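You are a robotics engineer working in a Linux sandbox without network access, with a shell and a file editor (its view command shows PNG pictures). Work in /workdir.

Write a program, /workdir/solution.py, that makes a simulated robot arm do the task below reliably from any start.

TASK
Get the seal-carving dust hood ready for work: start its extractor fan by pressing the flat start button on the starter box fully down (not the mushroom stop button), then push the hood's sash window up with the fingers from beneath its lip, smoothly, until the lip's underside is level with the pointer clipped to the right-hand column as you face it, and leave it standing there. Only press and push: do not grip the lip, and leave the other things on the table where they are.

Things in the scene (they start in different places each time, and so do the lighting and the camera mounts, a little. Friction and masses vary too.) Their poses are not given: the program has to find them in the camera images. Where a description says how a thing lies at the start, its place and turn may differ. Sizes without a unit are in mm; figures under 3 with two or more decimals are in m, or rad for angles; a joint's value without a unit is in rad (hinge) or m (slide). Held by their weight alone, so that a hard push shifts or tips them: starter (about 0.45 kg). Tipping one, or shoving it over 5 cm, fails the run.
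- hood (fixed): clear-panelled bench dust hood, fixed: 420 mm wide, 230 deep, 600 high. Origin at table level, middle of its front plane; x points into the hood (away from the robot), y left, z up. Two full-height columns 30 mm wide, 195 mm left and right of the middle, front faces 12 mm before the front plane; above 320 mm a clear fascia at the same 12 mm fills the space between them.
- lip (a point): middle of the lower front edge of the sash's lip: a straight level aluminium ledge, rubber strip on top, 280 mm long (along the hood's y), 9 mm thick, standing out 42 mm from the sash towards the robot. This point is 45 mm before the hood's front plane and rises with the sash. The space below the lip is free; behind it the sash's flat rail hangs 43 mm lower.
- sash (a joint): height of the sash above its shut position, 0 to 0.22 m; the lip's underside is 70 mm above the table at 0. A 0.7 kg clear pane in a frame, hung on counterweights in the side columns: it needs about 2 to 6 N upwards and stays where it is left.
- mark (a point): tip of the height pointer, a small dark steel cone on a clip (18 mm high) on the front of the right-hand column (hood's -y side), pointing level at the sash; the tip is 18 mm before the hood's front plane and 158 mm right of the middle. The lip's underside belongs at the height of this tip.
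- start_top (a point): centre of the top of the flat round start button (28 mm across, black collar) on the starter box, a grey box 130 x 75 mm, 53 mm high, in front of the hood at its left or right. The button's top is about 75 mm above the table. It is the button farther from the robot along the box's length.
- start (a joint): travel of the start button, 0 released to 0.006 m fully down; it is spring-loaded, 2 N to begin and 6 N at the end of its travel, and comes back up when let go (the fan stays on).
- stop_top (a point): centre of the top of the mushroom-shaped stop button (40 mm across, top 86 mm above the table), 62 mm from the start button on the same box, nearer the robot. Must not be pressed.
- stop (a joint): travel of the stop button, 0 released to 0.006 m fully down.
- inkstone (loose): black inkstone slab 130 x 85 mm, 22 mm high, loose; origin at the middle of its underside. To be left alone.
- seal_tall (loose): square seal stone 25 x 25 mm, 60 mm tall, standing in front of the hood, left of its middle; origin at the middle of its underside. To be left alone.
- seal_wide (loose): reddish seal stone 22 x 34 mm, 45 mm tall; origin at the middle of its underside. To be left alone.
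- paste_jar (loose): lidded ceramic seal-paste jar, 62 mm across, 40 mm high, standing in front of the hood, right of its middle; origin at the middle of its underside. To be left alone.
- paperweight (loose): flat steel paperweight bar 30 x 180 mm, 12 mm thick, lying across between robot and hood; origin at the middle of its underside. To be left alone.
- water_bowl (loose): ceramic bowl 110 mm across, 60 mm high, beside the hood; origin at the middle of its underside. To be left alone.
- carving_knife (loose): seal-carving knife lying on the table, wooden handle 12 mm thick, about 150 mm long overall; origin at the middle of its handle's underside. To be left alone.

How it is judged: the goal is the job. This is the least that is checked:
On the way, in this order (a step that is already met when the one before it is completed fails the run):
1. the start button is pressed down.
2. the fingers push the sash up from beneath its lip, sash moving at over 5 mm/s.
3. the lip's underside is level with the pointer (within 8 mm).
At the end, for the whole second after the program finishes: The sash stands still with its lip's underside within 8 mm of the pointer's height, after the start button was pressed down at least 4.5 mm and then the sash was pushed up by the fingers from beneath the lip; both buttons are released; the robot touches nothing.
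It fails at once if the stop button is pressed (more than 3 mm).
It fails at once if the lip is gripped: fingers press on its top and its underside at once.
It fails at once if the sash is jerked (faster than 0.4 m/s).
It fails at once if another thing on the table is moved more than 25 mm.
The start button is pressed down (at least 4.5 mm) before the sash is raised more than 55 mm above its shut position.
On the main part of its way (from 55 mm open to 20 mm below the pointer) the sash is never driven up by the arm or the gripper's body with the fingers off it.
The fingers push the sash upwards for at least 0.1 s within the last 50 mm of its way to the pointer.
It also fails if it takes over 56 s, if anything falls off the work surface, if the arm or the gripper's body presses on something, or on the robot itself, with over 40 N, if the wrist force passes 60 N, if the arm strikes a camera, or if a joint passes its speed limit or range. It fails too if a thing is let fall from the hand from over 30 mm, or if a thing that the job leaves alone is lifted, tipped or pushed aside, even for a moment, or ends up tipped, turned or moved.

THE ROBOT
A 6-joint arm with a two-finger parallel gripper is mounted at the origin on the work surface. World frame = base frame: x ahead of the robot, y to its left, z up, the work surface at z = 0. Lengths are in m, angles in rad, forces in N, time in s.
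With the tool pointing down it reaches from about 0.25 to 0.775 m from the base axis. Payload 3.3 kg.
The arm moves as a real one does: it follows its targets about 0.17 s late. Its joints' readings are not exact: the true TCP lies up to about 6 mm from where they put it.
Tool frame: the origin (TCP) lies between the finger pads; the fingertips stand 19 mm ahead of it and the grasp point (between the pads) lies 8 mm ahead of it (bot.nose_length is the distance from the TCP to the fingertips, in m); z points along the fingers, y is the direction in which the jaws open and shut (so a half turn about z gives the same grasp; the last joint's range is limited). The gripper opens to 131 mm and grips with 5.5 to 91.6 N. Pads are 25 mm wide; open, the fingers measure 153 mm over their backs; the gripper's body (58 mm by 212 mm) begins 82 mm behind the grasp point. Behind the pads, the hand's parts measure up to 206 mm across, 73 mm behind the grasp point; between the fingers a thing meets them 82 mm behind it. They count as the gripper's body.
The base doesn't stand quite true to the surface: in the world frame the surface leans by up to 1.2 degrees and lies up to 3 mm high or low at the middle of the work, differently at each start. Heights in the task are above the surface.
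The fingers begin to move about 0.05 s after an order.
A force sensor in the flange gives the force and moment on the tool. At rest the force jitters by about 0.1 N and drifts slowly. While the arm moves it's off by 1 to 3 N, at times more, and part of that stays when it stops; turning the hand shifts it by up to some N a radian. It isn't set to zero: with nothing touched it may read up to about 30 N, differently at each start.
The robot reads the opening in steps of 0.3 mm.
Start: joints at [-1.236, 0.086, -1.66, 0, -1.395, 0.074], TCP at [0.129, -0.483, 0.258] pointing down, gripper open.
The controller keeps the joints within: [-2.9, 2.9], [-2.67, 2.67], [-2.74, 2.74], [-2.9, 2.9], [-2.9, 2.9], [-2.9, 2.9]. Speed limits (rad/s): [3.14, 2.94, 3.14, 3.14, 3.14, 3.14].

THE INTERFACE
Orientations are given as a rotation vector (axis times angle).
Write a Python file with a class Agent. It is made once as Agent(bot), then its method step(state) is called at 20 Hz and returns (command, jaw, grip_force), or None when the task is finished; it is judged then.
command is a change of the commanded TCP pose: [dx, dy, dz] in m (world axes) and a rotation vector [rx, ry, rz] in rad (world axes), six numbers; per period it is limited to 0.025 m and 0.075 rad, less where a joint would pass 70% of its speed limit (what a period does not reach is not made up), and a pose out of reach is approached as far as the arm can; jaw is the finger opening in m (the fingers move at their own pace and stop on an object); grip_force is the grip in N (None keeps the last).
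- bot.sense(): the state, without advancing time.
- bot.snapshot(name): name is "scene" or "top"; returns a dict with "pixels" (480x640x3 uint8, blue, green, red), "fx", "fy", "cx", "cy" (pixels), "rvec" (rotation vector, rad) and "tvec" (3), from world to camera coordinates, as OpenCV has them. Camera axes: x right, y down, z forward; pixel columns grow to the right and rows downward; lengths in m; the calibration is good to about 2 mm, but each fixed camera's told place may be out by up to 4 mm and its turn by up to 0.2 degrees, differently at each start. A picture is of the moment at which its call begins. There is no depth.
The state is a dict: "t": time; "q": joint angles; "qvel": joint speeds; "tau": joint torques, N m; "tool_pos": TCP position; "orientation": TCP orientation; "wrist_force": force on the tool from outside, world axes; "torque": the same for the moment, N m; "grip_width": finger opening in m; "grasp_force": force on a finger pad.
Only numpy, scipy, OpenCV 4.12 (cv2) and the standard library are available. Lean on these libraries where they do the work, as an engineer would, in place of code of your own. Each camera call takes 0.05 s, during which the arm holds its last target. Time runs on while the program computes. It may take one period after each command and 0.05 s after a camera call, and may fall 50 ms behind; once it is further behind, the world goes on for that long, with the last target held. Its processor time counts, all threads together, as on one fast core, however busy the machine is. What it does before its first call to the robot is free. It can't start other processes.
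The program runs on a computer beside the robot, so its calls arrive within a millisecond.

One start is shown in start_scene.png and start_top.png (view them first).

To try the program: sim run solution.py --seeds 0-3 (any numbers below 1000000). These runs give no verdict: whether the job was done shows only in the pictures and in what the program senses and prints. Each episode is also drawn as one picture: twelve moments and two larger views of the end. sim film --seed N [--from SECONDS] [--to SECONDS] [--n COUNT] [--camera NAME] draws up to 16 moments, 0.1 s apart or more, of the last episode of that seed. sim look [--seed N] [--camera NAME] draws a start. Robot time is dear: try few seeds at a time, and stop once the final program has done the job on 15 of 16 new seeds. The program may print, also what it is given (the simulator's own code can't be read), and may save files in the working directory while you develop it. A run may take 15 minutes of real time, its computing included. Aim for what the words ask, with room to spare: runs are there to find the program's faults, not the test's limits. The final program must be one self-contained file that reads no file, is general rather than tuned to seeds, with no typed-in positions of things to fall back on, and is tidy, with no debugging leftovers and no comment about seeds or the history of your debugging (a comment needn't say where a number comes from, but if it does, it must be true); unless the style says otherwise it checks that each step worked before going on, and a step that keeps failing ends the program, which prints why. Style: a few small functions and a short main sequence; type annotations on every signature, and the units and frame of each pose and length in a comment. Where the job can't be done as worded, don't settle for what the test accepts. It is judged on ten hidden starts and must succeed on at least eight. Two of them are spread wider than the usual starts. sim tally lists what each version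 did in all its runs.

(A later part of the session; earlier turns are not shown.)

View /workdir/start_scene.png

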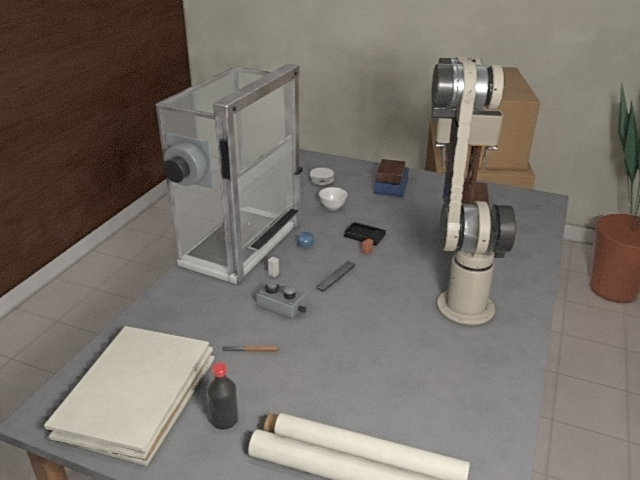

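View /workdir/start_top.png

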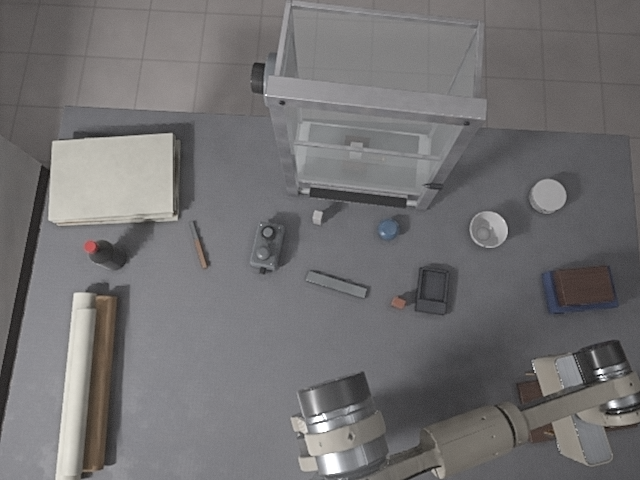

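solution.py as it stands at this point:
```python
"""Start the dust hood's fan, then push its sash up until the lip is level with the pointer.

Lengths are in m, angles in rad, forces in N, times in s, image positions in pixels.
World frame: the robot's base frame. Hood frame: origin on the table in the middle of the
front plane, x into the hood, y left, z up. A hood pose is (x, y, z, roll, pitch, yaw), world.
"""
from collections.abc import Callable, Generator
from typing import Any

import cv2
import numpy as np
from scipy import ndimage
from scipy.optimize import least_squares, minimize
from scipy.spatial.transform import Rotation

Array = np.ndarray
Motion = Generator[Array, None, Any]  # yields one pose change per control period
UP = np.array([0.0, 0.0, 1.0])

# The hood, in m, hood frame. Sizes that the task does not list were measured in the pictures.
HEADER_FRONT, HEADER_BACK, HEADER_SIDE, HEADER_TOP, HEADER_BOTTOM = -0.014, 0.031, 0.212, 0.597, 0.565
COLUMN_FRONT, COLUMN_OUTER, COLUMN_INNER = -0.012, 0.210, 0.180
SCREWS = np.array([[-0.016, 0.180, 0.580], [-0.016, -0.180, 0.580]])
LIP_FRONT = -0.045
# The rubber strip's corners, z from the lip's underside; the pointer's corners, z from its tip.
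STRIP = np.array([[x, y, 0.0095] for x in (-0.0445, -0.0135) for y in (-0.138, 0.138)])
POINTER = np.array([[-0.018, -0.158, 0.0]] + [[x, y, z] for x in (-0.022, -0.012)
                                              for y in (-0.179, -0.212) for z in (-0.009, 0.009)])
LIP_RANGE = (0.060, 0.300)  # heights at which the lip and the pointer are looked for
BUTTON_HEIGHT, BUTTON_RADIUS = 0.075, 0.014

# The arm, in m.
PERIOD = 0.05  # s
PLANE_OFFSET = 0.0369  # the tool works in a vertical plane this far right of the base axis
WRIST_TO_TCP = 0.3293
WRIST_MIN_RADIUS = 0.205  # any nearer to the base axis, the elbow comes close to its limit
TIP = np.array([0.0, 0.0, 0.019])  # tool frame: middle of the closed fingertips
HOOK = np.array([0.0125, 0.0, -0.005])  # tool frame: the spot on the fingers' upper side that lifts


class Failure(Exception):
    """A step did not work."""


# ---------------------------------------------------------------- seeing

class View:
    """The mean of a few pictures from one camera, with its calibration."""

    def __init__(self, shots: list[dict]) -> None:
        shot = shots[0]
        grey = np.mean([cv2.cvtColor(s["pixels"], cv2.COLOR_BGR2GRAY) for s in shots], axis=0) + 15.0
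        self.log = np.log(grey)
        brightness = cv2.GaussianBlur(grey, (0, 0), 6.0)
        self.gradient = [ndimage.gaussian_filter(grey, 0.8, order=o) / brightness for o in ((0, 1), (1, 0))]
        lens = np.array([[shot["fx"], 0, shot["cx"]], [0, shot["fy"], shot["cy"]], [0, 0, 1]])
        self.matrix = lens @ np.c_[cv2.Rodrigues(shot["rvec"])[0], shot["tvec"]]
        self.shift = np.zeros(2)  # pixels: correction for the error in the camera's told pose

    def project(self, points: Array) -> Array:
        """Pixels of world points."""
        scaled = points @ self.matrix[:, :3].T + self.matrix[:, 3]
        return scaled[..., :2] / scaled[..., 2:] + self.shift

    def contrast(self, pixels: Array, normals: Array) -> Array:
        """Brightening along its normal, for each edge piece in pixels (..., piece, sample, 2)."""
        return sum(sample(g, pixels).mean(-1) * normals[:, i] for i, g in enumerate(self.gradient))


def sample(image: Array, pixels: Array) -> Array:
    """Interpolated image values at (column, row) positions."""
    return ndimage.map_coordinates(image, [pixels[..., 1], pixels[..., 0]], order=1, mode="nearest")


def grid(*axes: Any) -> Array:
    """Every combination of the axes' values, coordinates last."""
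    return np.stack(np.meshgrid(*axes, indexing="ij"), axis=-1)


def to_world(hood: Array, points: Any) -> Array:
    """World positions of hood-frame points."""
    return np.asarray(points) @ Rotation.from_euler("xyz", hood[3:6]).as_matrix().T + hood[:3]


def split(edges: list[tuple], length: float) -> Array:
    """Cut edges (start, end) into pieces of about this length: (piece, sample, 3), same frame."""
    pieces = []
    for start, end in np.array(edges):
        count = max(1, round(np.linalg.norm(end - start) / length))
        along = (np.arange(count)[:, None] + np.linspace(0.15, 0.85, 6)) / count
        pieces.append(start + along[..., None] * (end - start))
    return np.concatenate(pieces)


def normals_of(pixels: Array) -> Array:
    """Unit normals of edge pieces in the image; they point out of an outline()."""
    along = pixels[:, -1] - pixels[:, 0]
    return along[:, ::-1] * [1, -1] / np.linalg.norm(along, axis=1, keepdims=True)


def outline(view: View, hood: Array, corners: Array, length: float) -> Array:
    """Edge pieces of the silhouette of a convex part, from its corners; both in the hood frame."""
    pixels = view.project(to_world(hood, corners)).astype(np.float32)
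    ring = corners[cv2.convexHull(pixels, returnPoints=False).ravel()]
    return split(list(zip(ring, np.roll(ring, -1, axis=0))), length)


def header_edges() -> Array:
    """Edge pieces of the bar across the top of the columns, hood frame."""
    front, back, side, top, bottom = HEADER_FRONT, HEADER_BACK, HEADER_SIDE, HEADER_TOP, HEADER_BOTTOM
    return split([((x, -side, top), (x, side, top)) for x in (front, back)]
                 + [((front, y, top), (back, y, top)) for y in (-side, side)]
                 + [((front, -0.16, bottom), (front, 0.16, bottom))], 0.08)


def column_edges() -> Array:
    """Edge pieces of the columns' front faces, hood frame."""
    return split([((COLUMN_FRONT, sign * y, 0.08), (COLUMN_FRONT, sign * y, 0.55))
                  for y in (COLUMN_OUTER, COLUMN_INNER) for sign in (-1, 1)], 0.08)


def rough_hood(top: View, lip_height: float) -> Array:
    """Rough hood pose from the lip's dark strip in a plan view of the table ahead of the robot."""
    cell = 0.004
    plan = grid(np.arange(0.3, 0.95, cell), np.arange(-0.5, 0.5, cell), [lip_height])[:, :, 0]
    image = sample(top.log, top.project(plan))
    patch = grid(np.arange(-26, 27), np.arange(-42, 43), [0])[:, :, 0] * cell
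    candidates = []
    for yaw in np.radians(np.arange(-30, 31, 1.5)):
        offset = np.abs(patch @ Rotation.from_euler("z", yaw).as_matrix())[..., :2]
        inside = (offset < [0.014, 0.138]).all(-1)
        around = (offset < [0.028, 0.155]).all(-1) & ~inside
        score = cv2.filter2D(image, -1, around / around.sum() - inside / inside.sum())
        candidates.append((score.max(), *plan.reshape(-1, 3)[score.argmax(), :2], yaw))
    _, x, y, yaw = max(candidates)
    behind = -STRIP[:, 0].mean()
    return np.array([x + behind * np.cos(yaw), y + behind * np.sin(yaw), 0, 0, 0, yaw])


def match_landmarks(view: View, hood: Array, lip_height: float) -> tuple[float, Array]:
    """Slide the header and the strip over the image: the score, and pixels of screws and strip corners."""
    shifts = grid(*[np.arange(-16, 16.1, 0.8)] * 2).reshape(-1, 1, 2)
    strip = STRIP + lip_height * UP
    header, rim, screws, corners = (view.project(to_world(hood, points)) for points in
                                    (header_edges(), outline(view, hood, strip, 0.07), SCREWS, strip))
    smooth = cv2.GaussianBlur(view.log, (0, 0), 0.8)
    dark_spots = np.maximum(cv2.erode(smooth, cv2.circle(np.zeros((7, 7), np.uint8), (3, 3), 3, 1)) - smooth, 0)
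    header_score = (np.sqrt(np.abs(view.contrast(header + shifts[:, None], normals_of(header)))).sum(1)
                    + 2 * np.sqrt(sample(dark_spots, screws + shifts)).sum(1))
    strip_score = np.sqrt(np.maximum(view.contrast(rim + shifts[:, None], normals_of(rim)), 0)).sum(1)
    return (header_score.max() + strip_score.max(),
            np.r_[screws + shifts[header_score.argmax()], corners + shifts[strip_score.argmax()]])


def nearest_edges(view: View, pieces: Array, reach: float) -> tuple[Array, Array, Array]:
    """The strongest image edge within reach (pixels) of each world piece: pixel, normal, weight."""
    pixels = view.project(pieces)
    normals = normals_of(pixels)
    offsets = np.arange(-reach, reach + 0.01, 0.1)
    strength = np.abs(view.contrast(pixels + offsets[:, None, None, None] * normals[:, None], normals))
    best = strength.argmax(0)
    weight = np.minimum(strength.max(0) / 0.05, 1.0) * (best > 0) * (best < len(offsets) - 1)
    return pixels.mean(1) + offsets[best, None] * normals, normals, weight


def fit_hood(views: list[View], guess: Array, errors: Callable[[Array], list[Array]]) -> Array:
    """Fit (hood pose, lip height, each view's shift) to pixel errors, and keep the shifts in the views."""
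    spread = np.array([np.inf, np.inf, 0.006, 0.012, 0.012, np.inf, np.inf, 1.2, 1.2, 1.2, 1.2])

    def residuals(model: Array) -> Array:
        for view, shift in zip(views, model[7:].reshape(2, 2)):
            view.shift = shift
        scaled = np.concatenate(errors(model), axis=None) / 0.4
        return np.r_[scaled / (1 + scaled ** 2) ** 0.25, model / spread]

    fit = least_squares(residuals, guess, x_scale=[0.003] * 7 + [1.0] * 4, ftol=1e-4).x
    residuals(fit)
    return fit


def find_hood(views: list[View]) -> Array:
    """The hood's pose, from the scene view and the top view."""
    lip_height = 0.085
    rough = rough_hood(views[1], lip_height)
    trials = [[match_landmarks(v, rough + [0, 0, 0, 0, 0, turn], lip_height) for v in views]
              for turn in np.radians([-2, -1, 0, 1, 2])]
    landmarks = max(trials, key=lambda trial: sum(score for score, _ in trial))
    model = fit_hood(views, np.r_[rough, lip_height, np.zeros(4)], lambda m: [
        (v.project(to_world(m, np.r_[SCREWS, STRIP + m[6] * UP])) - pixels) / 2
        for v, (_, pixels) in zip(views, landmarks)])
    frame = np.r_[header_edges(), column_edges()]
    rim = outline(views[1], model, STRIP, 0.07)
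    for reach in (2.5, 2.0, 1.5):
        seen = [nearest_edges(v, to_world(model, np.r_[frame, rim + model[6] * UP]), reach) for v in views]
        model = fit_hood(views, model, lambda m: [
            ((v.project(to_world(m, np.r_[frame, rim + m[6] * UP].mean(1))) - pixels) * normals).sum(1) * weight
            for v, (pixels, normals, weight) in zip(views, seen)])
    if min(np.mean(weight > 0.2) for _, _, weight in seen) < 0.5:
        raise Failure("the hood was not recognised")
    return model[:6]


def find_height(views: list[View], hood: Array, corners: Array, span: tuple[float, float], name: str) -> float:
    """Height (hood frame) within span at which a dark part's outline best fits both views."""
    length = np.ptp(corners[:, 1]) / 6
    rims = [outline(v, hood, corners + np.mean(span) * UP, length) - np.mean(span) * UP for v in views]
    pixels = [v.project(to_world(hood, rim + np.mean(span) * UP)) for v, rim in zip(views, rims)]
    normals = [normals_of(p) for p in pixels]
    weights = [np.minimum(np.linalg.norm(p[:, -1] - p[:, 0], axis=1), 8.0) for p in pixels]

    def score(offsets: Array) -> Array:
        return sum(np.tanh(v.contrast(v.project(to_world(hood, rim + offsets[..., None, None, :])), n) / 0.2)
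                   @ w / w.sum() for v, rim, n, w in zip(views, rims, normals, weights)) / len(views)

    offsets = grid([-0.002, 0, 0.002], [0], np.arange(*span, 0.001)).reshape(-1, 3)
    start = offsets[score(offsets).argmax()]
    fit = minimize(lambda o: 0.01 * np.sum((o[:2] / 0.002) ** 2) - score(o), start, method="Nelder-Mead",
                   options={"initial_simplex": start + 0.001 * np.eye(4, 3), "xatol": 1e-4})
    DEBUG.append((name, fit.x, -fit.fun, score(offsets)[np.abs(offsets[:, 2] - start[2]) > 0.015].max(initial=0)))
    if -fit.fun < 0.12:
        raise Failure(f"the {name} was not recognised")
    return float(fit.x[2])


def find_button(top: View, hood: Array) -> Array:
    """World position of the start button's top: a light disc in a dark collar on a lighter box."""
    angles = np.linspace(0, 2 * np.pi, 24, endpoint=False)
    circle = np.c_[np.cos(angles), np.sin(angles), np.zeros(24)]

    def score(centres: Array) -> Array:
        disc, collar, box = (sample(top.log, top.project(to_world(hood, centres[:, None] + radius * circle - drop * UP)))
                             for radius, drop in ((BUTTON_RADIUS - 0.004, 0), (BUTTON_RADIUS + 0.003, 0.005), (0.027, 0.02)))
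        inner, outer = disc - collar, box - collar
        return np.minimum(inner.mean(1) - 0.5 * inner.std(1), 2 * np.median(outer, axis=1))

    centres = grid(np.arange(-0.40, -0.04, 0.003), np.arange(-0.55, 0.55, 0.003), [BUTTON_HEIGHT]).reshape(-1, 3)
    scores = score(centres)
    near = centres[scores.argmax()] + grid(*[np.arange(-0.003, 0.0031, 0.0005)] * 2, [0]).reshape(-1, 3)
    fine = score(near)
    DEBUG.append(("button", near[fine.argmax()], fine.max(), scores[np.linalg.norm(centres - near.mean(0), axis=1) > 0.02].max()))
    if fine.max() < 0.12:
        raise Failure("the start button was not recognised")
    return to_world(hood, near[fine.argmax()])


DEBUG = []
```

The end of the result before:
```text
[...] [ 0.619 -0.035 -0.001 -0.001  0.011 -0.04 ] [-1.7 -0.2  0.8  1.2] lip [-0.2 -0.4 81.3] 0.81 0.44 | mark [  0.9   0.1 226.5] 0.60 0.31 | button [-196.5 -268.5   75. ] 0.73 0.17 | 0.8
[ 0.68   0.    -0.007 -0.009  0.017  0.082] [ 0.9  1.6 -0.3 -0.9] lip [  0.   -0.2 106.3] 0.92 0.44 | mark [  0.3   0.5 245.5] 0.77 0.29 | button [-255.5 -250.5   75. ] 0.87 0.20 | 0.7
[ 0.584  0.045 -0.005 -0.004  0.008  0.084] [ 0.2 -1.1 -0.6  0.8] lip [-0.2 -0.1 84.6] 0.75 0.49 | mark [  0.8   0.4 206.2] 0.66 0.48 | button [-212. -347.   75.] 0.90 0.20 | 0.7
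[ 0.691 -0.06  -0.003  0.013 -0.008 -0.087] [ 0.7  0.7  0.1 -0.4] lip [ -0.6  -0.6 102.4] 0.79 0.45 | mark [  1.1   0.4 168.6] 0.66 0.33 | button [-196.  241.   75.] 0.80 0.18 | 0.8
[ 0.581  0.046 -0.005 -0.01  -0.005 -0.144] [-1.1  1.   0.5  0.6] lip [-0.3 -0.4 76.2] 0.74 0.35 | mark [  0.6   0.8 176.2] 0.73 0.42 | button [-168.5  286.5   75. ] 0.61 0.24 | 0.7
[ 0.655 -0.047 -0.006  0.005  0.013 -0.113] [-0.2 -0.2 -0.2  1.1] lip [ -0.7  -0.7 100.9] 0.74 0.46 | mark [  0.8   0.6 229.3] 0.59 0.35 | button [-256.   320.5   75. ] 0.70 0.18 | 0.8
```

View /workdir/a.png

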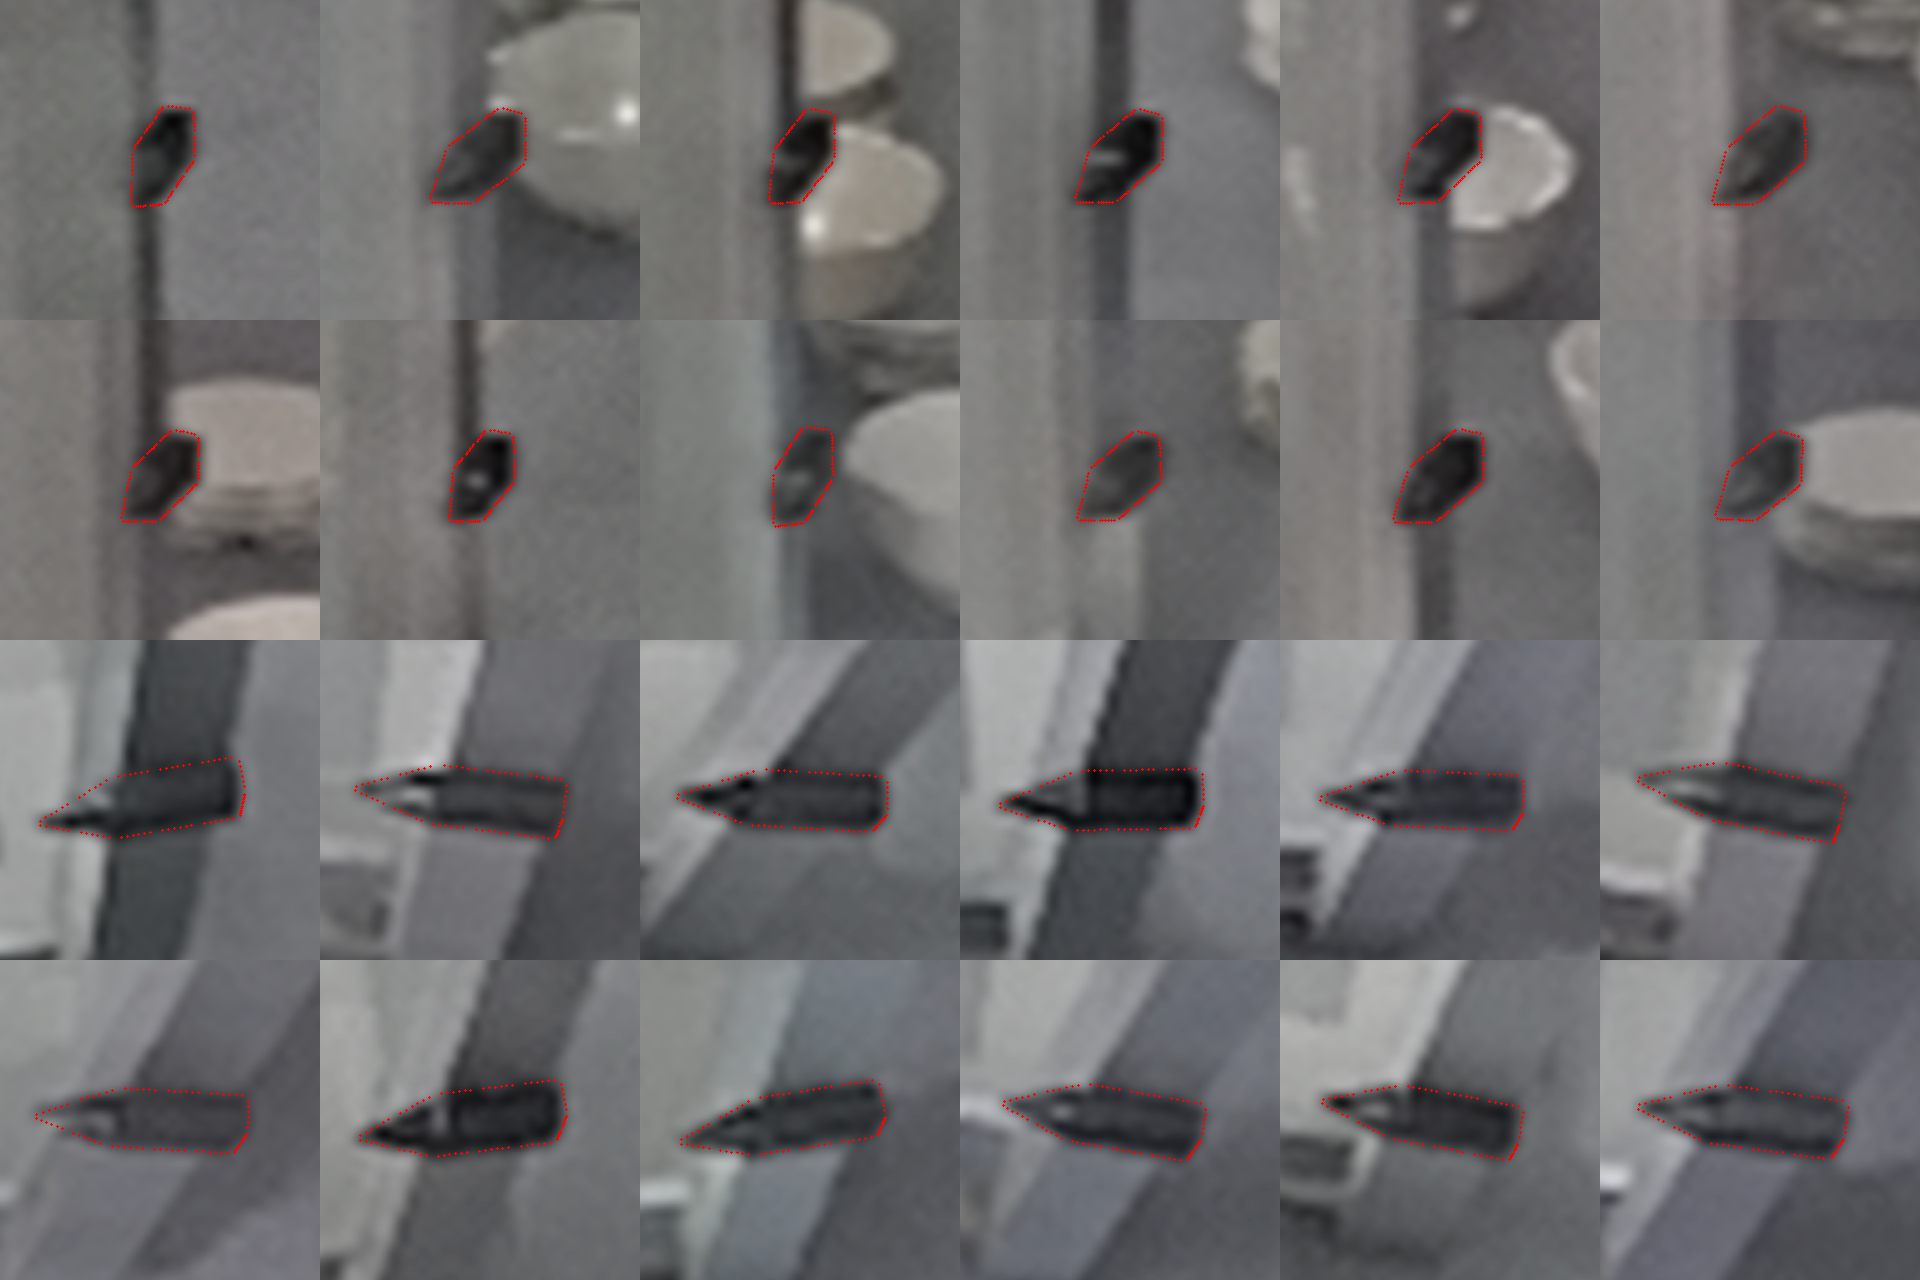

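```bash
cd /workdir; cat >> solution.py <<'E'


# ---------------------------------------------------------------- moving

def tool_pose(point: Array, pitch: float, roll: float, spot: Array) -> tuple[Array, Rotation]:
    """World TCP pose that puts a spot of the tool (tool frame) on a world point.

    The tool dips by pitch below level and lies in the arm's own vertical plane, which lets the
    wrist pass through its straight position without flipping; roll turns it about its own axis.
    """
    radius = np.hypot(point[0], point[1])
    heading = np.arctan2(point[1], point[0]) + np.arcsin(PLANE_OFFSET / radius)
    pitch = max(pitch, np.arccos(min(1.0, (radius - WRIST_MIN_RADIUS) / (WRIST_TO_TCP + spot[2]))))
    turn = Rotation.from_euler("ZYZ", [heading, np.pi / 2 + pitch, np.pi + roll])
    return point - turn.apply(spot), turn


class Hand:
    """Guarded moves of one spot of the tool; keeps track of the pose commanded so far."""

    def __init__(self, bot: Any) -> None:
        self.bot = bot
        state = bot.sense()
        self.position = np.array(state["tool_pos"])  # commanded TCP, world
        self.turn = Rotation.from_rotvec(state["orientation"])
        self.spot = TIP
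        self.pitch, self.roll = np.pi / 2, float(state["q"][5])
        self.force_zero = np.zeros(3)  # tool frame

    @property
    def point(self) -> Array:
        """Commanded world position of the spot."""
        return self.position + self.turn.apply(self.spot)

    def feel(self) -> tuple[Array, Array]:
        """Measured position of the spot, and force on the tool since the last zeroing; world."""
        state = self.bot.sense()
        turn = Rotation.from_rotvec(state["orientation"])
        return state["tool_pos"] + turn.apply(self.spot), state["wrist_force"] - turn.apply(self.force_zero)

    def wait(self, duration: float) -> Motion:
        """Hold the pose."""
        for _ in range(round(duration / PERIOD)):
            yield np.zeros(6)

    def zero_force(self) -> Motion:
        """Take the present reading, touching nothing, as no force."""
        readings = []
        for _ in range(3):
            state = self.bot.sense()
            readings.append(Rotation.from_rotvec(state["orientation"]).inv().apply(state["wrist_force"]))
            yield np.zeros(6)
        self.force_zero = np.mean(readings, axis=0)

    def command(self, point: Array, pitch: float, roll: float) -> Array:
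        """The pose change that sends the spot to a world point close by."""
        position, turn = tool_pose(point, pitch, roll, self.spot)
        change = np.r_[position - self.position, (turn * self.turn.inv()).as_rotvec()]
        self.position, self.turn, self.pitch, self.roll = position, turn, pitch, roll
        return change

    def glide(self, point: Array, speed: float, limit: float,
              pitch: float | None = None, roll: float | None = None) -> Motion:
        """Move smoothly in a line at a mean speed (m/s); stop and return False if the force passes limit."""
        start = np.r_[self.point, self.pitch, self.roll]
        way = np.r_[point, self.pitch if pitch is None else pitch, self.roll if roll is None else roll] - start
        steps = int(max(np.linalg.norm(way[:3]) / speed, np.abs(way[3:]).max() / 0.5, 0.3) / PERIOD)
        for share in 0.5 - 0.5 * np.cos(np.linspace(0, np.pi, steps + 1)[1:]):
            if np.linalg.norm(self.feel()[1]) > limit:
                return False
            goal = start + share * way
            yield self.command(goal[:3], goal[3], goal[4])
        return True

    def move(self, point: Array, speed: float, pitch: float | None = None, roll: float | None = None) -> Motion:
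        """Glide to a world point and settle; fail if blocked or if the arm is not there."""
        if not (yield from self.glide(point, speed, 25.0, pitch, roll)):
            raise Failure("the hand met an unexpected force")
        yield from self.wait(0.35)
        if np.linalg.norm(self.feel()[0] - point) > 0.005:
            raise Failure("the arm did not reach its goal")


# ---------------------------------------------------------------- the job

def look(bot: Any) -> list[View]:
    """The scene view and the top view."""
    shots = [[bot.snapshot(name) for _ in range(3)] for name in ("scene", "top")]
    return [View(s) for s in shots]


def measure_lip(bot: Any, hood: Array, shifts: list[Array], expected: float) -> float:
    """Height of the lip's underside (hood frame), from fresh pictures."""
    views = look(bot)
    for view, shift in zip(views, shifts):
        view.shift = shift
    return find_height(views, hood, STRIP, (expected - 0.04, expected + 0.04), "lip")


def push_button(hand: Hand, depth: float) -> Motion:
    """Go slowly down, by depth at most, until the button is hard on its stop; return its travel."""
    start = hand.point
    heights, forces = [], []
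    for drop in np.arange(0, depth, 0.006 * PERIOD):
        position, force = hand.feel()
        heights.append(position[2])
        forces.append(force[2])
        if force[2] > 10.0 or np.linalg.norm(force) > 20.0:
            break
        yield hand.command(start - drop * UP, hand.pitch, hand.roll)
    DEBUG.append(("press", np.c_[heights, forces]))
    if forces[-1] <= 10.0:
        return 0.0
    heights, forces = np.array(heights), np.array(forces)
    return float(heights[forces < 1.5][-1] - heights[forces < 8.0][-1])


def start_fan(hand: Hand, hood: Array, button: Array) -> Motion:
    """Press the start button (its top, world) fully down and let it go."""
    heading = np.arctan2(button[1], button[0])
    above = button + 0.016 * UP
    hand.spot = TIP
    yield from hand.zero_force()
    # Leaning back, with the gripper's body along the hood's front, keeps wrist and body off the hood.
    yield from hand.move(button + 0.10 * UP, 0.22, np.radians(82), heading - hood[5])
    for shift in ([0, 0, 0], [0.006, 0, 0], [0, 0.007, 0], [0, -0.007, 0]):
        yield from hand.move(above + shift, 0.07)
        yield from hand.zero_force()
        travel = yield from push_button(hand, 0.038)
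        yield from hand.glide(above + shift, 0.04, np.inf)
        if travel > 0.0048:
            print(f"start button pressed: {travel * 1000:.1f} mm of travel felt")
            return
    raise Failure("the start button would not go fully down")


def hook_lip(hand: Hand, hood: Array, lip: float) -> Motion:
    """Slide the sloping fingers under the middle of the lip (height in the hood frame)."""
    pitch = np.radians(36)  # steep enough for the gripper's body to clear the things on the table
    hand.spot = HOOK
    yield from hand.move(np.r_[hand.point[:2], 0.20], 0.12)
    yield from hand.move(to_world(hood, [LIP_FRONT - 0.07, 0, 0.20]), 0.2, np.radians(70), 0.0)
    yield from hand.move(to_world(hood, [LIP_FRONT - 0.045, 0, lip + 0.04]), 0.1, pitch)
    for gap in (0.003, 0.010, 0.017):
        yield from hand.move(to_world(hood, [LIP_FRONT - 0.04, 0, lip - gap]), 0.06)
        yield from hand.zero_force()
        under = to_world(hood, [LIP_FRONT, 0, lip - gap])
        yield from hand.glide(under, 0.02, 5.0)
        if np.linalg.norm(hand.point - under) < 0.006:
            return
    raise Failure("the fingers could not get under the lip")


def raise_sash(hand: Hand, hood: Array, lip: float, mark: float, measure: Callable[[float], float]) -> Motion:
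    """Push the lip from its height up to the mark's (hood frame): most of the way, then by eye."""
    rise = to_world(hood, UP) - hood[:3]
    yield from hand.move(to_world(hood, [LIP_FRONT, 0, mark - 0.022]), 0.04, np.radians(20))
    for _ in range(4):
        before, lip = lip, measure(mark - 0.015)
        DEBUG.append(("hook", (hand.feel()[0] - hood[:3]) @ rise, lip, hand.feel()[1]))
        if lip > mark - 0.002:
            return
        if lip < before + 0.001:
            raise Failure("the sash did not follow the fingers")
        yield from hand.move(hand.point + (mark - lip) * rise, 0.02)
    raise Failure("the lip would not come level with the pointer")


def withdraw(hand: Hand, hood: Array) -> Motion:
    """Drop away from the lip and back off."""
    back = hood[:3] - to_world(hood, [1, 0, 0])
    yield from hand.move(hand.point - 0.012 * UP, 0.03)
    yield from hand.move(hand.point + 0.06 * back, 0.06, np.radians(30))


def job(bot: Any) -> Motion:
    """The whole task."""
    views = look(bot)
    hood = find_hood(views)
    lip = find_height(views, hood, STRIP, LIP_RANGE, "lip")
    mark = find_height(views, hood, POINTER, (lip + 0.03, LIP_RANGE[1]), "pointer")
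    button = find_button(views[1], hood)
    measure = partial(measure_lip, bot, hood, [v.shift for v in views])

    hand = Hand(bot)
    DEBUG.append(("found", hood, lip, mark, button, hand))
    yield from start_fan(hand, hood, button)
    yield from hook_lip(hand, hood, lip)
    yield from raise_sash(hand, hood, lip, mark, measure)
    yield from withdraw(hand, hood)

    error = measure(mark) - mark
    if abs(error) > 0.006:
        raise Failure(f"the lip stands {error * 1000:+.1f} mm from the pointer")
    print(f"done: the lip stands {error * 1000:+.1f} mm from the pointer")


class Agent:
    """Runs the job, one pose change per call, with the fingers closed throughout."""

    def __init__(self, bot: Any) -> None:
        self.motion = job(bot)

    def step(self, state: dict) -> tuple[Array, float, float] | None:
        try:
            return next(self.motion), 0.0, 20.0
        except StopIteration:
            return None
        except Failure as reason:
            print(f"stopped: {reason}")
            return None
E
sed -i 's/^from typing import Any/from functools import partial\nfrom typing import Any/' solution.py
cat > devtail.py <<'E'

import pickle,time
_A=Agent
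def extra(bot): return; yield
class Agent(_A):
    def __init__(s,bot):
        s.bot=bot;s.log=[];s.motion=s.all(bot)
    def all(s,bot):
        yield from job(bot)
        yield from extra(bot)
    def step(s,st):
        s.log.append(st);r=_A.step(s,st)
        if r is None:
            np.set_printoptions(suppress=True,precision=4,linewidth=200)
            for d in DEBUG:
                if d[0]=='press':print('press',np.c_[d[1][:,0]*1000,d[1][:,1]].round(1)[-32:].tolist())
                else:print(*[x for x in d if not isinstance(x,Hand)])
            q=np.array([l['q'] for l in s.log]);print('qmin',q.min(0),'qmax',q.max(0))
            pickle.dump(s.log,open(f'data/log{time.time_ns()}.pkl','wb'))
        return r
E
cat solution.py devtail.py > dev.py
python3 -c "
from solution import *
print(tool_pose(np.array([.1289,-.4829,.257]),np.pi/2,.074,np.zeros(3))[1].as_rotvec())"
sim run dev.py --seeds 0
```

```text
[ 2.49138243e+00 -1.91379674e+00  1.60799546e-16]
seed 0: ran (24.87 s, 0.78 s of it while the program computed)
  peaks (forces smoothed over 0.04 s; joint_speed as a share of its limit): {'wrist_N': 14.1, 'joint_speed': 0.45}
  printed:
    start button pressed: 6.4 mm of travel felt
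    done: the lip stands -1.1 mm from the pointer
    lip [-0.0002 -0.0004  0.0988] 0.8191462452023099 0.40489769316194496
    pointer [0.0002 0.0007 0.2226] 0.6478532826329564 0.27441540619302063
    button [-0.127 -0.325  0.075] 0.7801405407152124 0.20773327176488285
    found [ 0.61    0.0701 -0.0012  0.0107  0.0042 -0.1463] 0.0988296273466065 0.2225522115306004 [ 0.4372 -0.2337  0.0709]
    press [[81.2, 0.2], [80.8, -0.1], [80.5, 0.1], [80.2, 0.6], [79.9, 0.3], [79.7, 0.4], [79.3, 0.6], [79.0, 0.6], [78.7, 0.5], [78.5, 1.9], [78.3, 2.0], [78.0, 2.2], [77.7, 2.7], [77.4, 3.0], [77.1, 2.5], [76.8, 3.2], [76.5, 3.7], [76.2, 3.7], [75.9, 3.8], [75.6, 3.6], [75.3, 3.9], [75.0, 4.2], [74.7, 4.1], [74.4, 4.2], [74.1, 4.8], [73.8, 4.9], [73.5, 4.7], [73.2, 5.3], [72.9, 5.2], [72.6, 5.6], [72.3, 5.8], [72.1, 10.2]]
    lip [-0.0004 -0.0007  0.1945] 0.8244610503670093 0.4250972031952155
    hook 0.20099221458580127 0.19448666585538965 [-8.7183 -1.0249 -4.1894]
    lip [-0.0002 -0.0003  0.2215] 0.8291103003690589 0.43677648014702675
    hook 0.2283757605336606 0.22149561453342498 [-7.5435 -0.0077 -3.8732]
    lip [-0.0001 -0.0003  0.2215] 0.8360999487224753 0.4435915999382575
    qmin [-1.236  -0.4309 -2.606  -0.0063 -1.3952 -0.3556] qmax [ 0.2409  0.1177 -1.6607  0.0051  0.5544  0.074 ]
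seed 0 drawn, picture: /workdir/pics/film_14_0.png
1 run
```

View /workdir/pics/film_14_0.png

```bash
cd /workdir; cat > pl.py <<'E'
import pickle,glob,sys,numpy as np
from scipy.spatial.transform import Rotation as R
np.set_printoptions(suppress=True,linewidth=200)
L=pickle.load(open(sorted(glob.glob('data/log*'))[int(sys.argv[1])],'rb'))
b=R.from_rotvec(L[0]['orientation']).inv().apply(L[0]['wrist_force'])
for l in L[int(sys.argv[2])::int(sys.argv[3])]:print(round(l['t'],2),(l['tool_pos']*1000).round(1),(l['wrist_force']-R.from_rotvec(l['orientation']).apply(b)).round(1),l['q'].round(2))
E
python3 pl.py -1 0 5
```

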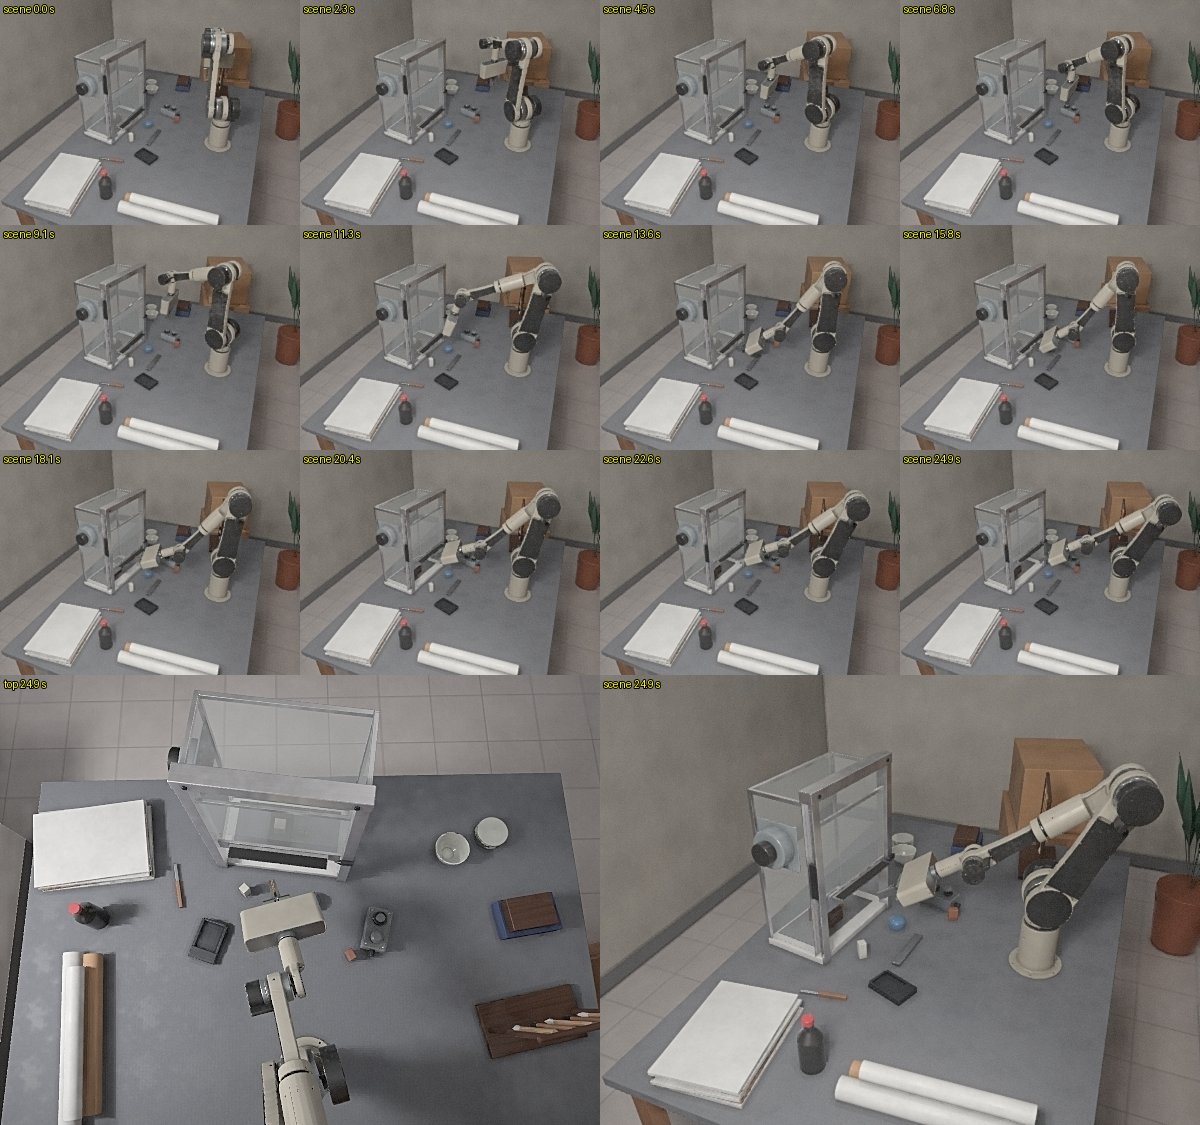

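```text
0.0 [ 128.9 -482.9  257.1] [ 0.  0. -0.] [-1.24  0.09 -1.66  0.   -1.4   0.07]
1.32 [ 128.9 -482.9  257.1] [ 0.1 -0.1 -0. ] [-1.24  0.09 -1.66  0.   -1.4   0.07]
1.57 [ 137.4 -476.   254.7] [-1.9 -0.3 -0. ] [-1.22  0.07 -1.68  0.   -1.39  0.06]
1.82 [ 172.  -447.8  248. ] [-1.7 -0.4  0.2] [-1.13  0.02 -1.75  0.   -1.35  0.01]
2.08 [ 226.4 -403.6  236.4] [-3.4 -0.9 -0.4] [-0.98 -0.04 -1.83  0.   -1.3  -0.06]
2.33 [ 290.9 -350.8  222.3] [-4.1 -0.8 -0.5] [-0.8  -0.07 -1.9   0.   -1.24 -0.15]
2.58 [ 353.9 -299.5  211. ] [-5.7 -3.  -0.1] [-0.62 -0.07 -1.92  0.   -1.18 -0.23]
2.83 [ 401.5 -257.7  198.2] [-5.6 -3.3 -0.4] [-0.49 -0.04 -1.92  0.   -1.13 -0.3 ]
3.08 [ 428.3 -235.9  191.4] [-4.9 -3.4 -1.1] [-0.43 -0.01 -1.91  0.   -1.1  -0.34]
3.33 [ 433.8 -233.2  190.3] [-6.2 -4.6 -0.8] [-0.42 -0.   -1.91  0.   -1.1  -0.34]
3.58 [ 434.9 -233.3  190. ] [-7.  -4.1 -1. ] [-0.42 -0.   -1.91  0.   -1.1  -0.35]
3.83 [ 436.8 -233.9  180.5] [-5.3 -4.5 -0.5] [-0.42  0.01 -1.92  0.   -1.07 -0.35]
4.08 [ 435.1 -233.1  155.2] [-5.6 -4.5 -0.5] [-0.42  0.03 -1.95  0.   -1.02 -0.35]
4.33 [ 434.7 -232.9  128.8] [-7.1 -4.1 -1.5] [-0.42  0.07 -1.98  0.   -0.96 -0.35]
4.58 [ 434.5 -232.9  110.6] [-5.9 -4.1 -1.8] [-0.42  0.09 -2.    0.   -0.92 -0.35]
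4.83 [ 434.9 -233.   106.6] [-6.2 -4.2 -1.2] [-0.42  0.09 -2.    0.   -0.91 -0.35]
5.08 [ 434.9 -233.   106.5] [-6.1 -4.5 -1.1] [-0.42  0.09 -2.    0.   -0.91 -0.35]
5.33 [ 434.9 -232.9  105.9] [-6.1 -4.3 -1.6] [-0.42  0.1  -2.    0.   -0.9  -0.35]
5.58 [ 434.8 -232.8  104.4] [-5.8 -4.5 -1.1] [-0.42  0.1  -2.    0.   -0.9  -0.35]
5.83 [ 434.8 -232.8  102.9] [-5.9 -4.3 -1.1] [-0.42  0.1  -2.    0.   -0.9  -0.35]
6.08 [ 434.8 -232.8  101.5] [-5.8 -3.9 -1.1] [-0.42  0.1  -2.01  0.   -0.89 -0.35]
6.33 [ 434.8 -232.8  100. ] [-5.7 -4.1 -1. ] [-0.42  0.1  -2.01  0.   -0.89 -0.35]
6.58 [ 434.8 -232.9   98.5] [-5.9 -4.1 -0.9] [-0.42  0.11 -2.01  0.   -0.89 -0.35]
6.83 [ 434.8 -232.9   97.1] [-6.5 -3.4  0.8] [-0.42  0.11 -2.01  0.   -0.88 -0.35]
7.08 [ 434.8 -232.8   95.6] [-7.  -3.3  1.9] [-0.42  0.11 -2.01  0.   -0.88 -0.35]
7.33 [ 434.9 -232.9   94.1] [-6.4 -3.4  2.7] [-0.42  0.11 -2.01  0.   -0.88 -0.35]
7.58 [ 434.9 -232.8   92.6] [-6.1 -2.8  3.7] [-0.42  0.11 -2.01  0.   -0.87 -0.35]
7.83 [ 434.9 -232.8   91.1] [-6.4 -2.3  4.6] [-0.42  0.12 -2.01  0.   -0.87 -0.35]
8.07 [ 434.9 -232.9   90.8] [-8.1 -0.7 12.4] [-0.42  0.12 -2.01  0.   -0.87 -0.35]
8.32 [ 433.  -232.1   97.2] [-4.9 -6.1  1.3] [-0.42  0.11 -2.01  0.   -0.89 -0.35]
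8.57 [ 433.4 -232.   113.5] [-6.  -4.8 -3.4] [-0.42  0.08 -1.99  0.   -0.93 -0.35]
8.82 [ 435.  -232.6  155.9] [-5.9 -4.  -2.7] [-0.42  0.03 -1.95  0.   -1.02 -0.36]
9.07 [ 435.9 -232.9  190. ] [-6.2 -5.2 -0.2] [-0.42 -0.   -1.91  0.   -1.09 -0.36]
9.32 [ 434.6 -232.4  192.8] [-5.7 -4.2 -0.7] [-0.42 -0.   -1.9   0.   -1.1  -0.36]
9.57 [ 435.8 -230.5  195. ] [-6.1 -5.5 -0.9] [-0.41 -0.01 -1.9   0.   -1.1  -0.35]
9.82 [ 440.3 -199.1  194.2] [-5.8 -5.4 -1.5] [-0.35 -0.05 -1.94  0.   -1.08 -0.32]
10.07 [ 450.4 -140.1  193.9] [-6.5 -4.2 -2.1] [-0.22 -0.11 -2.01  0.   -1.04 -0.25]
10.32 [462.8 -66.  193.4] [-6.3 -5.6 -1.8] [-0.06 -0.16 -2.06  0.   -0.99 -0.17]
10.57 [474.5   6.2 192.7] [-7.3 -6.6 -1.8] [ 0.09 -0.18 -2.09  0.   -0.93 -0.09]
10.82 [483.2  59.4 194.7] [-7.5 -7.6 -2.4] [ 0.2  -0.18 -2.09  0.   -0.89 -0.03]
11.07 [485.6  80.4 191. ] [-7.8 -7.  -3.5] [ 0.24 -0.16 -2.09  0.   -0.87 -0.  ]
11.32 [486.   81.6 189.9] [-8.3 -7.8 -3.4] [ 0.24 -0.16 -2.09  0.   -0.86 -0.  ]
11.57 [491.   82.7 188. ] [-6.7 -7.  -2.4] [ 0.24 -0.17 -2.11  0.   -0.82 -0.  ]
11.82 [496.8  84.1 173.2] [-8.6 -7.7 -3.2] [ 0.24 -0.22 -2.22  0.   -0.63 -0.  ]
12.07 [506.5  84.6 152.3] [-8.4 -7.  -5.5] [ 0.24 -0.25 -2.39  0.   -0.31 -0.  ]
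12.32 [515.5  84.2 136.3] [-9.6 -6.4 -7.3] [ 0.23 -0.22 -2.51  0.    0.02 -0.  ]
12.57 [517.8  83.6 126.2] [-8.8 -6.7 -8.2] [ 0.23 -0.17 -2.55 -0.    0.18  0.  ]
12.82 [518.9  82.  127.1] [-8.3 -6.8 -8.2] [ 0.23 -0.17 -2.56 -0.    0.2   0.  ]
13.07 [519.5  81.1 122.2] [-8.1 -6.9 -7.1] [ 0.22 -0.15 -2.56 -0.    0.22  0.  ]
13.32 [520.6  80.6 100. ] [-9.4 -7.9 -7.7] [ 0.22 -0.07 -2.56 -0.    0.29  0.  ]
13.57 [519.8  79.9  80.8] [-8.7 -8.  -8.8] [ 0.22  0.   -2.56 -0.    0.35  0.  ]
13.82 [522.3  80.4  82.1] [-9.  -7.3 -8.4] [ 0.22  0.01 -2.56 -0.    0.36  0.  ]
14.07 [523.   80.6  82.8] [-9.5 -6.7 -8.2] [ 0.22  0.01 -2.56 -0.    0.36  0.  ]
14.32 [524.   80.6  82.7] [-9.6 -7.  -8.4] [ 0.22  0.01 -2.55 -0.    0.36  0.  ]
14.57 [527.8  79.8  82.5] [-9.6 -7.7 -8.3] [ 0.22  0.02 -2.54 -0.    0.36  0.  ]
14.82 [534.1  78.9  82.6] [-9.5 -7.2 -8.1] [ 0.21  0.03 -2.53 -0.    0.36  0.  ]
15.07 [541.8  77.9  82.7] [-9.8 -7.5 -7.6] [ 0.21  0.05 -2.51 -0.    0.36  0.  ]
15.32 [549.9  76.8  83.1] [-9.6 -7.  -8.6] [ 0.21  0.07 -2.49 -0.    0.36  0.  ]
15.57 [556.2  75.8  82.6] [-9.1 -8.1 -8.2] [ 0.2   0.08 -2.47 -0.    0.36  0.  ]
15.82 [560.6  75.1  82.3] [-9.5 -6.8 -8.8] [ 0.2   0.09 -2.46 -0.    0.36  0.  ]
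16.07 [562.4  74.8  82.3] [-9.5 -6.3 -8.2] [ 0.2   0.1  -2.46 -0.    0.36  0.  ]
16.32 [562.4  74.7  82.4] [-10.1  -6.4  -8.5] [ 0.2   0.1  -2.46 -0.    0.36  0.  ]
16.57 [563.5  74.9  90.7] [ -8.1  -6.7 -12.7] [ 0.2   0.08 -2.47 -0.    0.37  0.  ]
16.82 [562.8  74.7 100.8] [ -9.1  -7.  -12.5] [ 0.2   0.06 -2.48 -0.    0.39  0.  ]
17.07 [563.4  74.5 114.5] [-10.7  -6.3 -12.4] [ 0.2   0.03 -2.5  -0.    0.42  0.  ]
17.32 [564.   74.4 129.7] [-13.4  -7.1 -14.1] [ 0.2   0.01 -2.51 -0.    0.45  0.  ]
17.57 [564.6  74.4 145.4] [-14.8  -6.6 -15.3] [ 0.2  -0.02 -2.52 -0.    0.48  0.  ]
17.82 [565.2  74.3 160. ] [-14.7  -7.  -14.1] [ 0.2  -0.04 -2.54 -0.    0.5   0.  ]
18.07 [565.6  74.2 172.2] [-15.   -6.5 -14.4] [ 0.2  -0.06 -2.55 -0.    0.53  0.  ]
18.32 [565.9  74.2 181.1] [-15.3  -8.6 -14.3] [ 0.19 -0.08 -2.55 -0.    0.54  0.  ]
18.57 [566.2  74.2 185.8] [-15.4  -7.6 -13.5] [ 0.19 -0.08 -2.56 -0.    0.55  0.  ]
18.82 [566.2  74.1 186.6] [-15.7  -7.4 -14.8] [ 0.19 -0.08 -2.56 -0.    0.55  0.  ]
19.38 [566.2  74.1 186.8] [-16.5  -7.8 -15.6] [ 0.19 -0.08 -2.56 -0.    0.55  0.  ]
19.62 [566.7  74.3 191.3] [-13.2  -6.8 -14.4] [ 0.19 -0.09 -2.56 -0.    0.55  0.  ]
19.88 [565.7  74.  195.3] [ -8.   -6.3 -15.2] [ 0.19 -0.11 -2.56 -0.    0.52  0.  ]
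20.12 [565.7  73.9 202.3] [-12.3  -5.9 -14.5] [ 0.19 -0.14 -2.55 -0.    0.49  0.  ]
20.38 [565.8  73.9 209.2] [-15.   -7.4 -14.8] [ 0.19 -0.16 -2.55 -0.    0.47  0.  ]
20.62 [565.9  73.8 213.3] [-14.6  -6.3 -14.9] [ 0.19 -0.18 -2.55 -0.    0.45  0.  ]
20.88 [565.9  73.8 213.9] [-14.5  -6.3 -14.4] [ 0.19 -0.18 -2.55 -0.    0.45  0.  ]
21.43 [565.9  73.8 213.9] [-14.5  -5.9 -14.1] [ 0.19 -0.18 -2.55 -0.    0.45  0.  ]
21.68 [567.8  74.2 208.9] [ -8.6  -6.5 -11.7] [ 0.19 -0.15 -2.55 -0.    0.48  0.  ]
21.93 [568.1  74.2 204.9] [ -8.4  -6.4 -10. ] [ 0.19 -0.14 -2.55 -0.    0.49  0.  ]
22.18 [566.5  73.9 203.1] [ -8.   -6.9 -10.4] [ 0.19 -0.14 -2.55 -0.    0.49  0.  ]
22.43 [553.7  72.8 200.8] [ -7.6  -6.6 -10.7] [ 0.2  -0.2  -2.57 -0.    0.41  0.  ]
22.68 [530.8  76.  202.2] [ -9.   -7.6 -10.5] [ 0.21 -0.31 -2.59 -0.    0.25  0.  ]
22.93 [511.6  78.8 203.8] [-9.1 -7.5 -9.3] [ 0.22 -0.41 -2.6  -0.    0.12  0.  ]
23.18 [505.7  80.8 203.1] [ -9.3  -7.2 -10.1] [ 0.23 -0.43 -2.61 -0.01  0.08  0.01]
```

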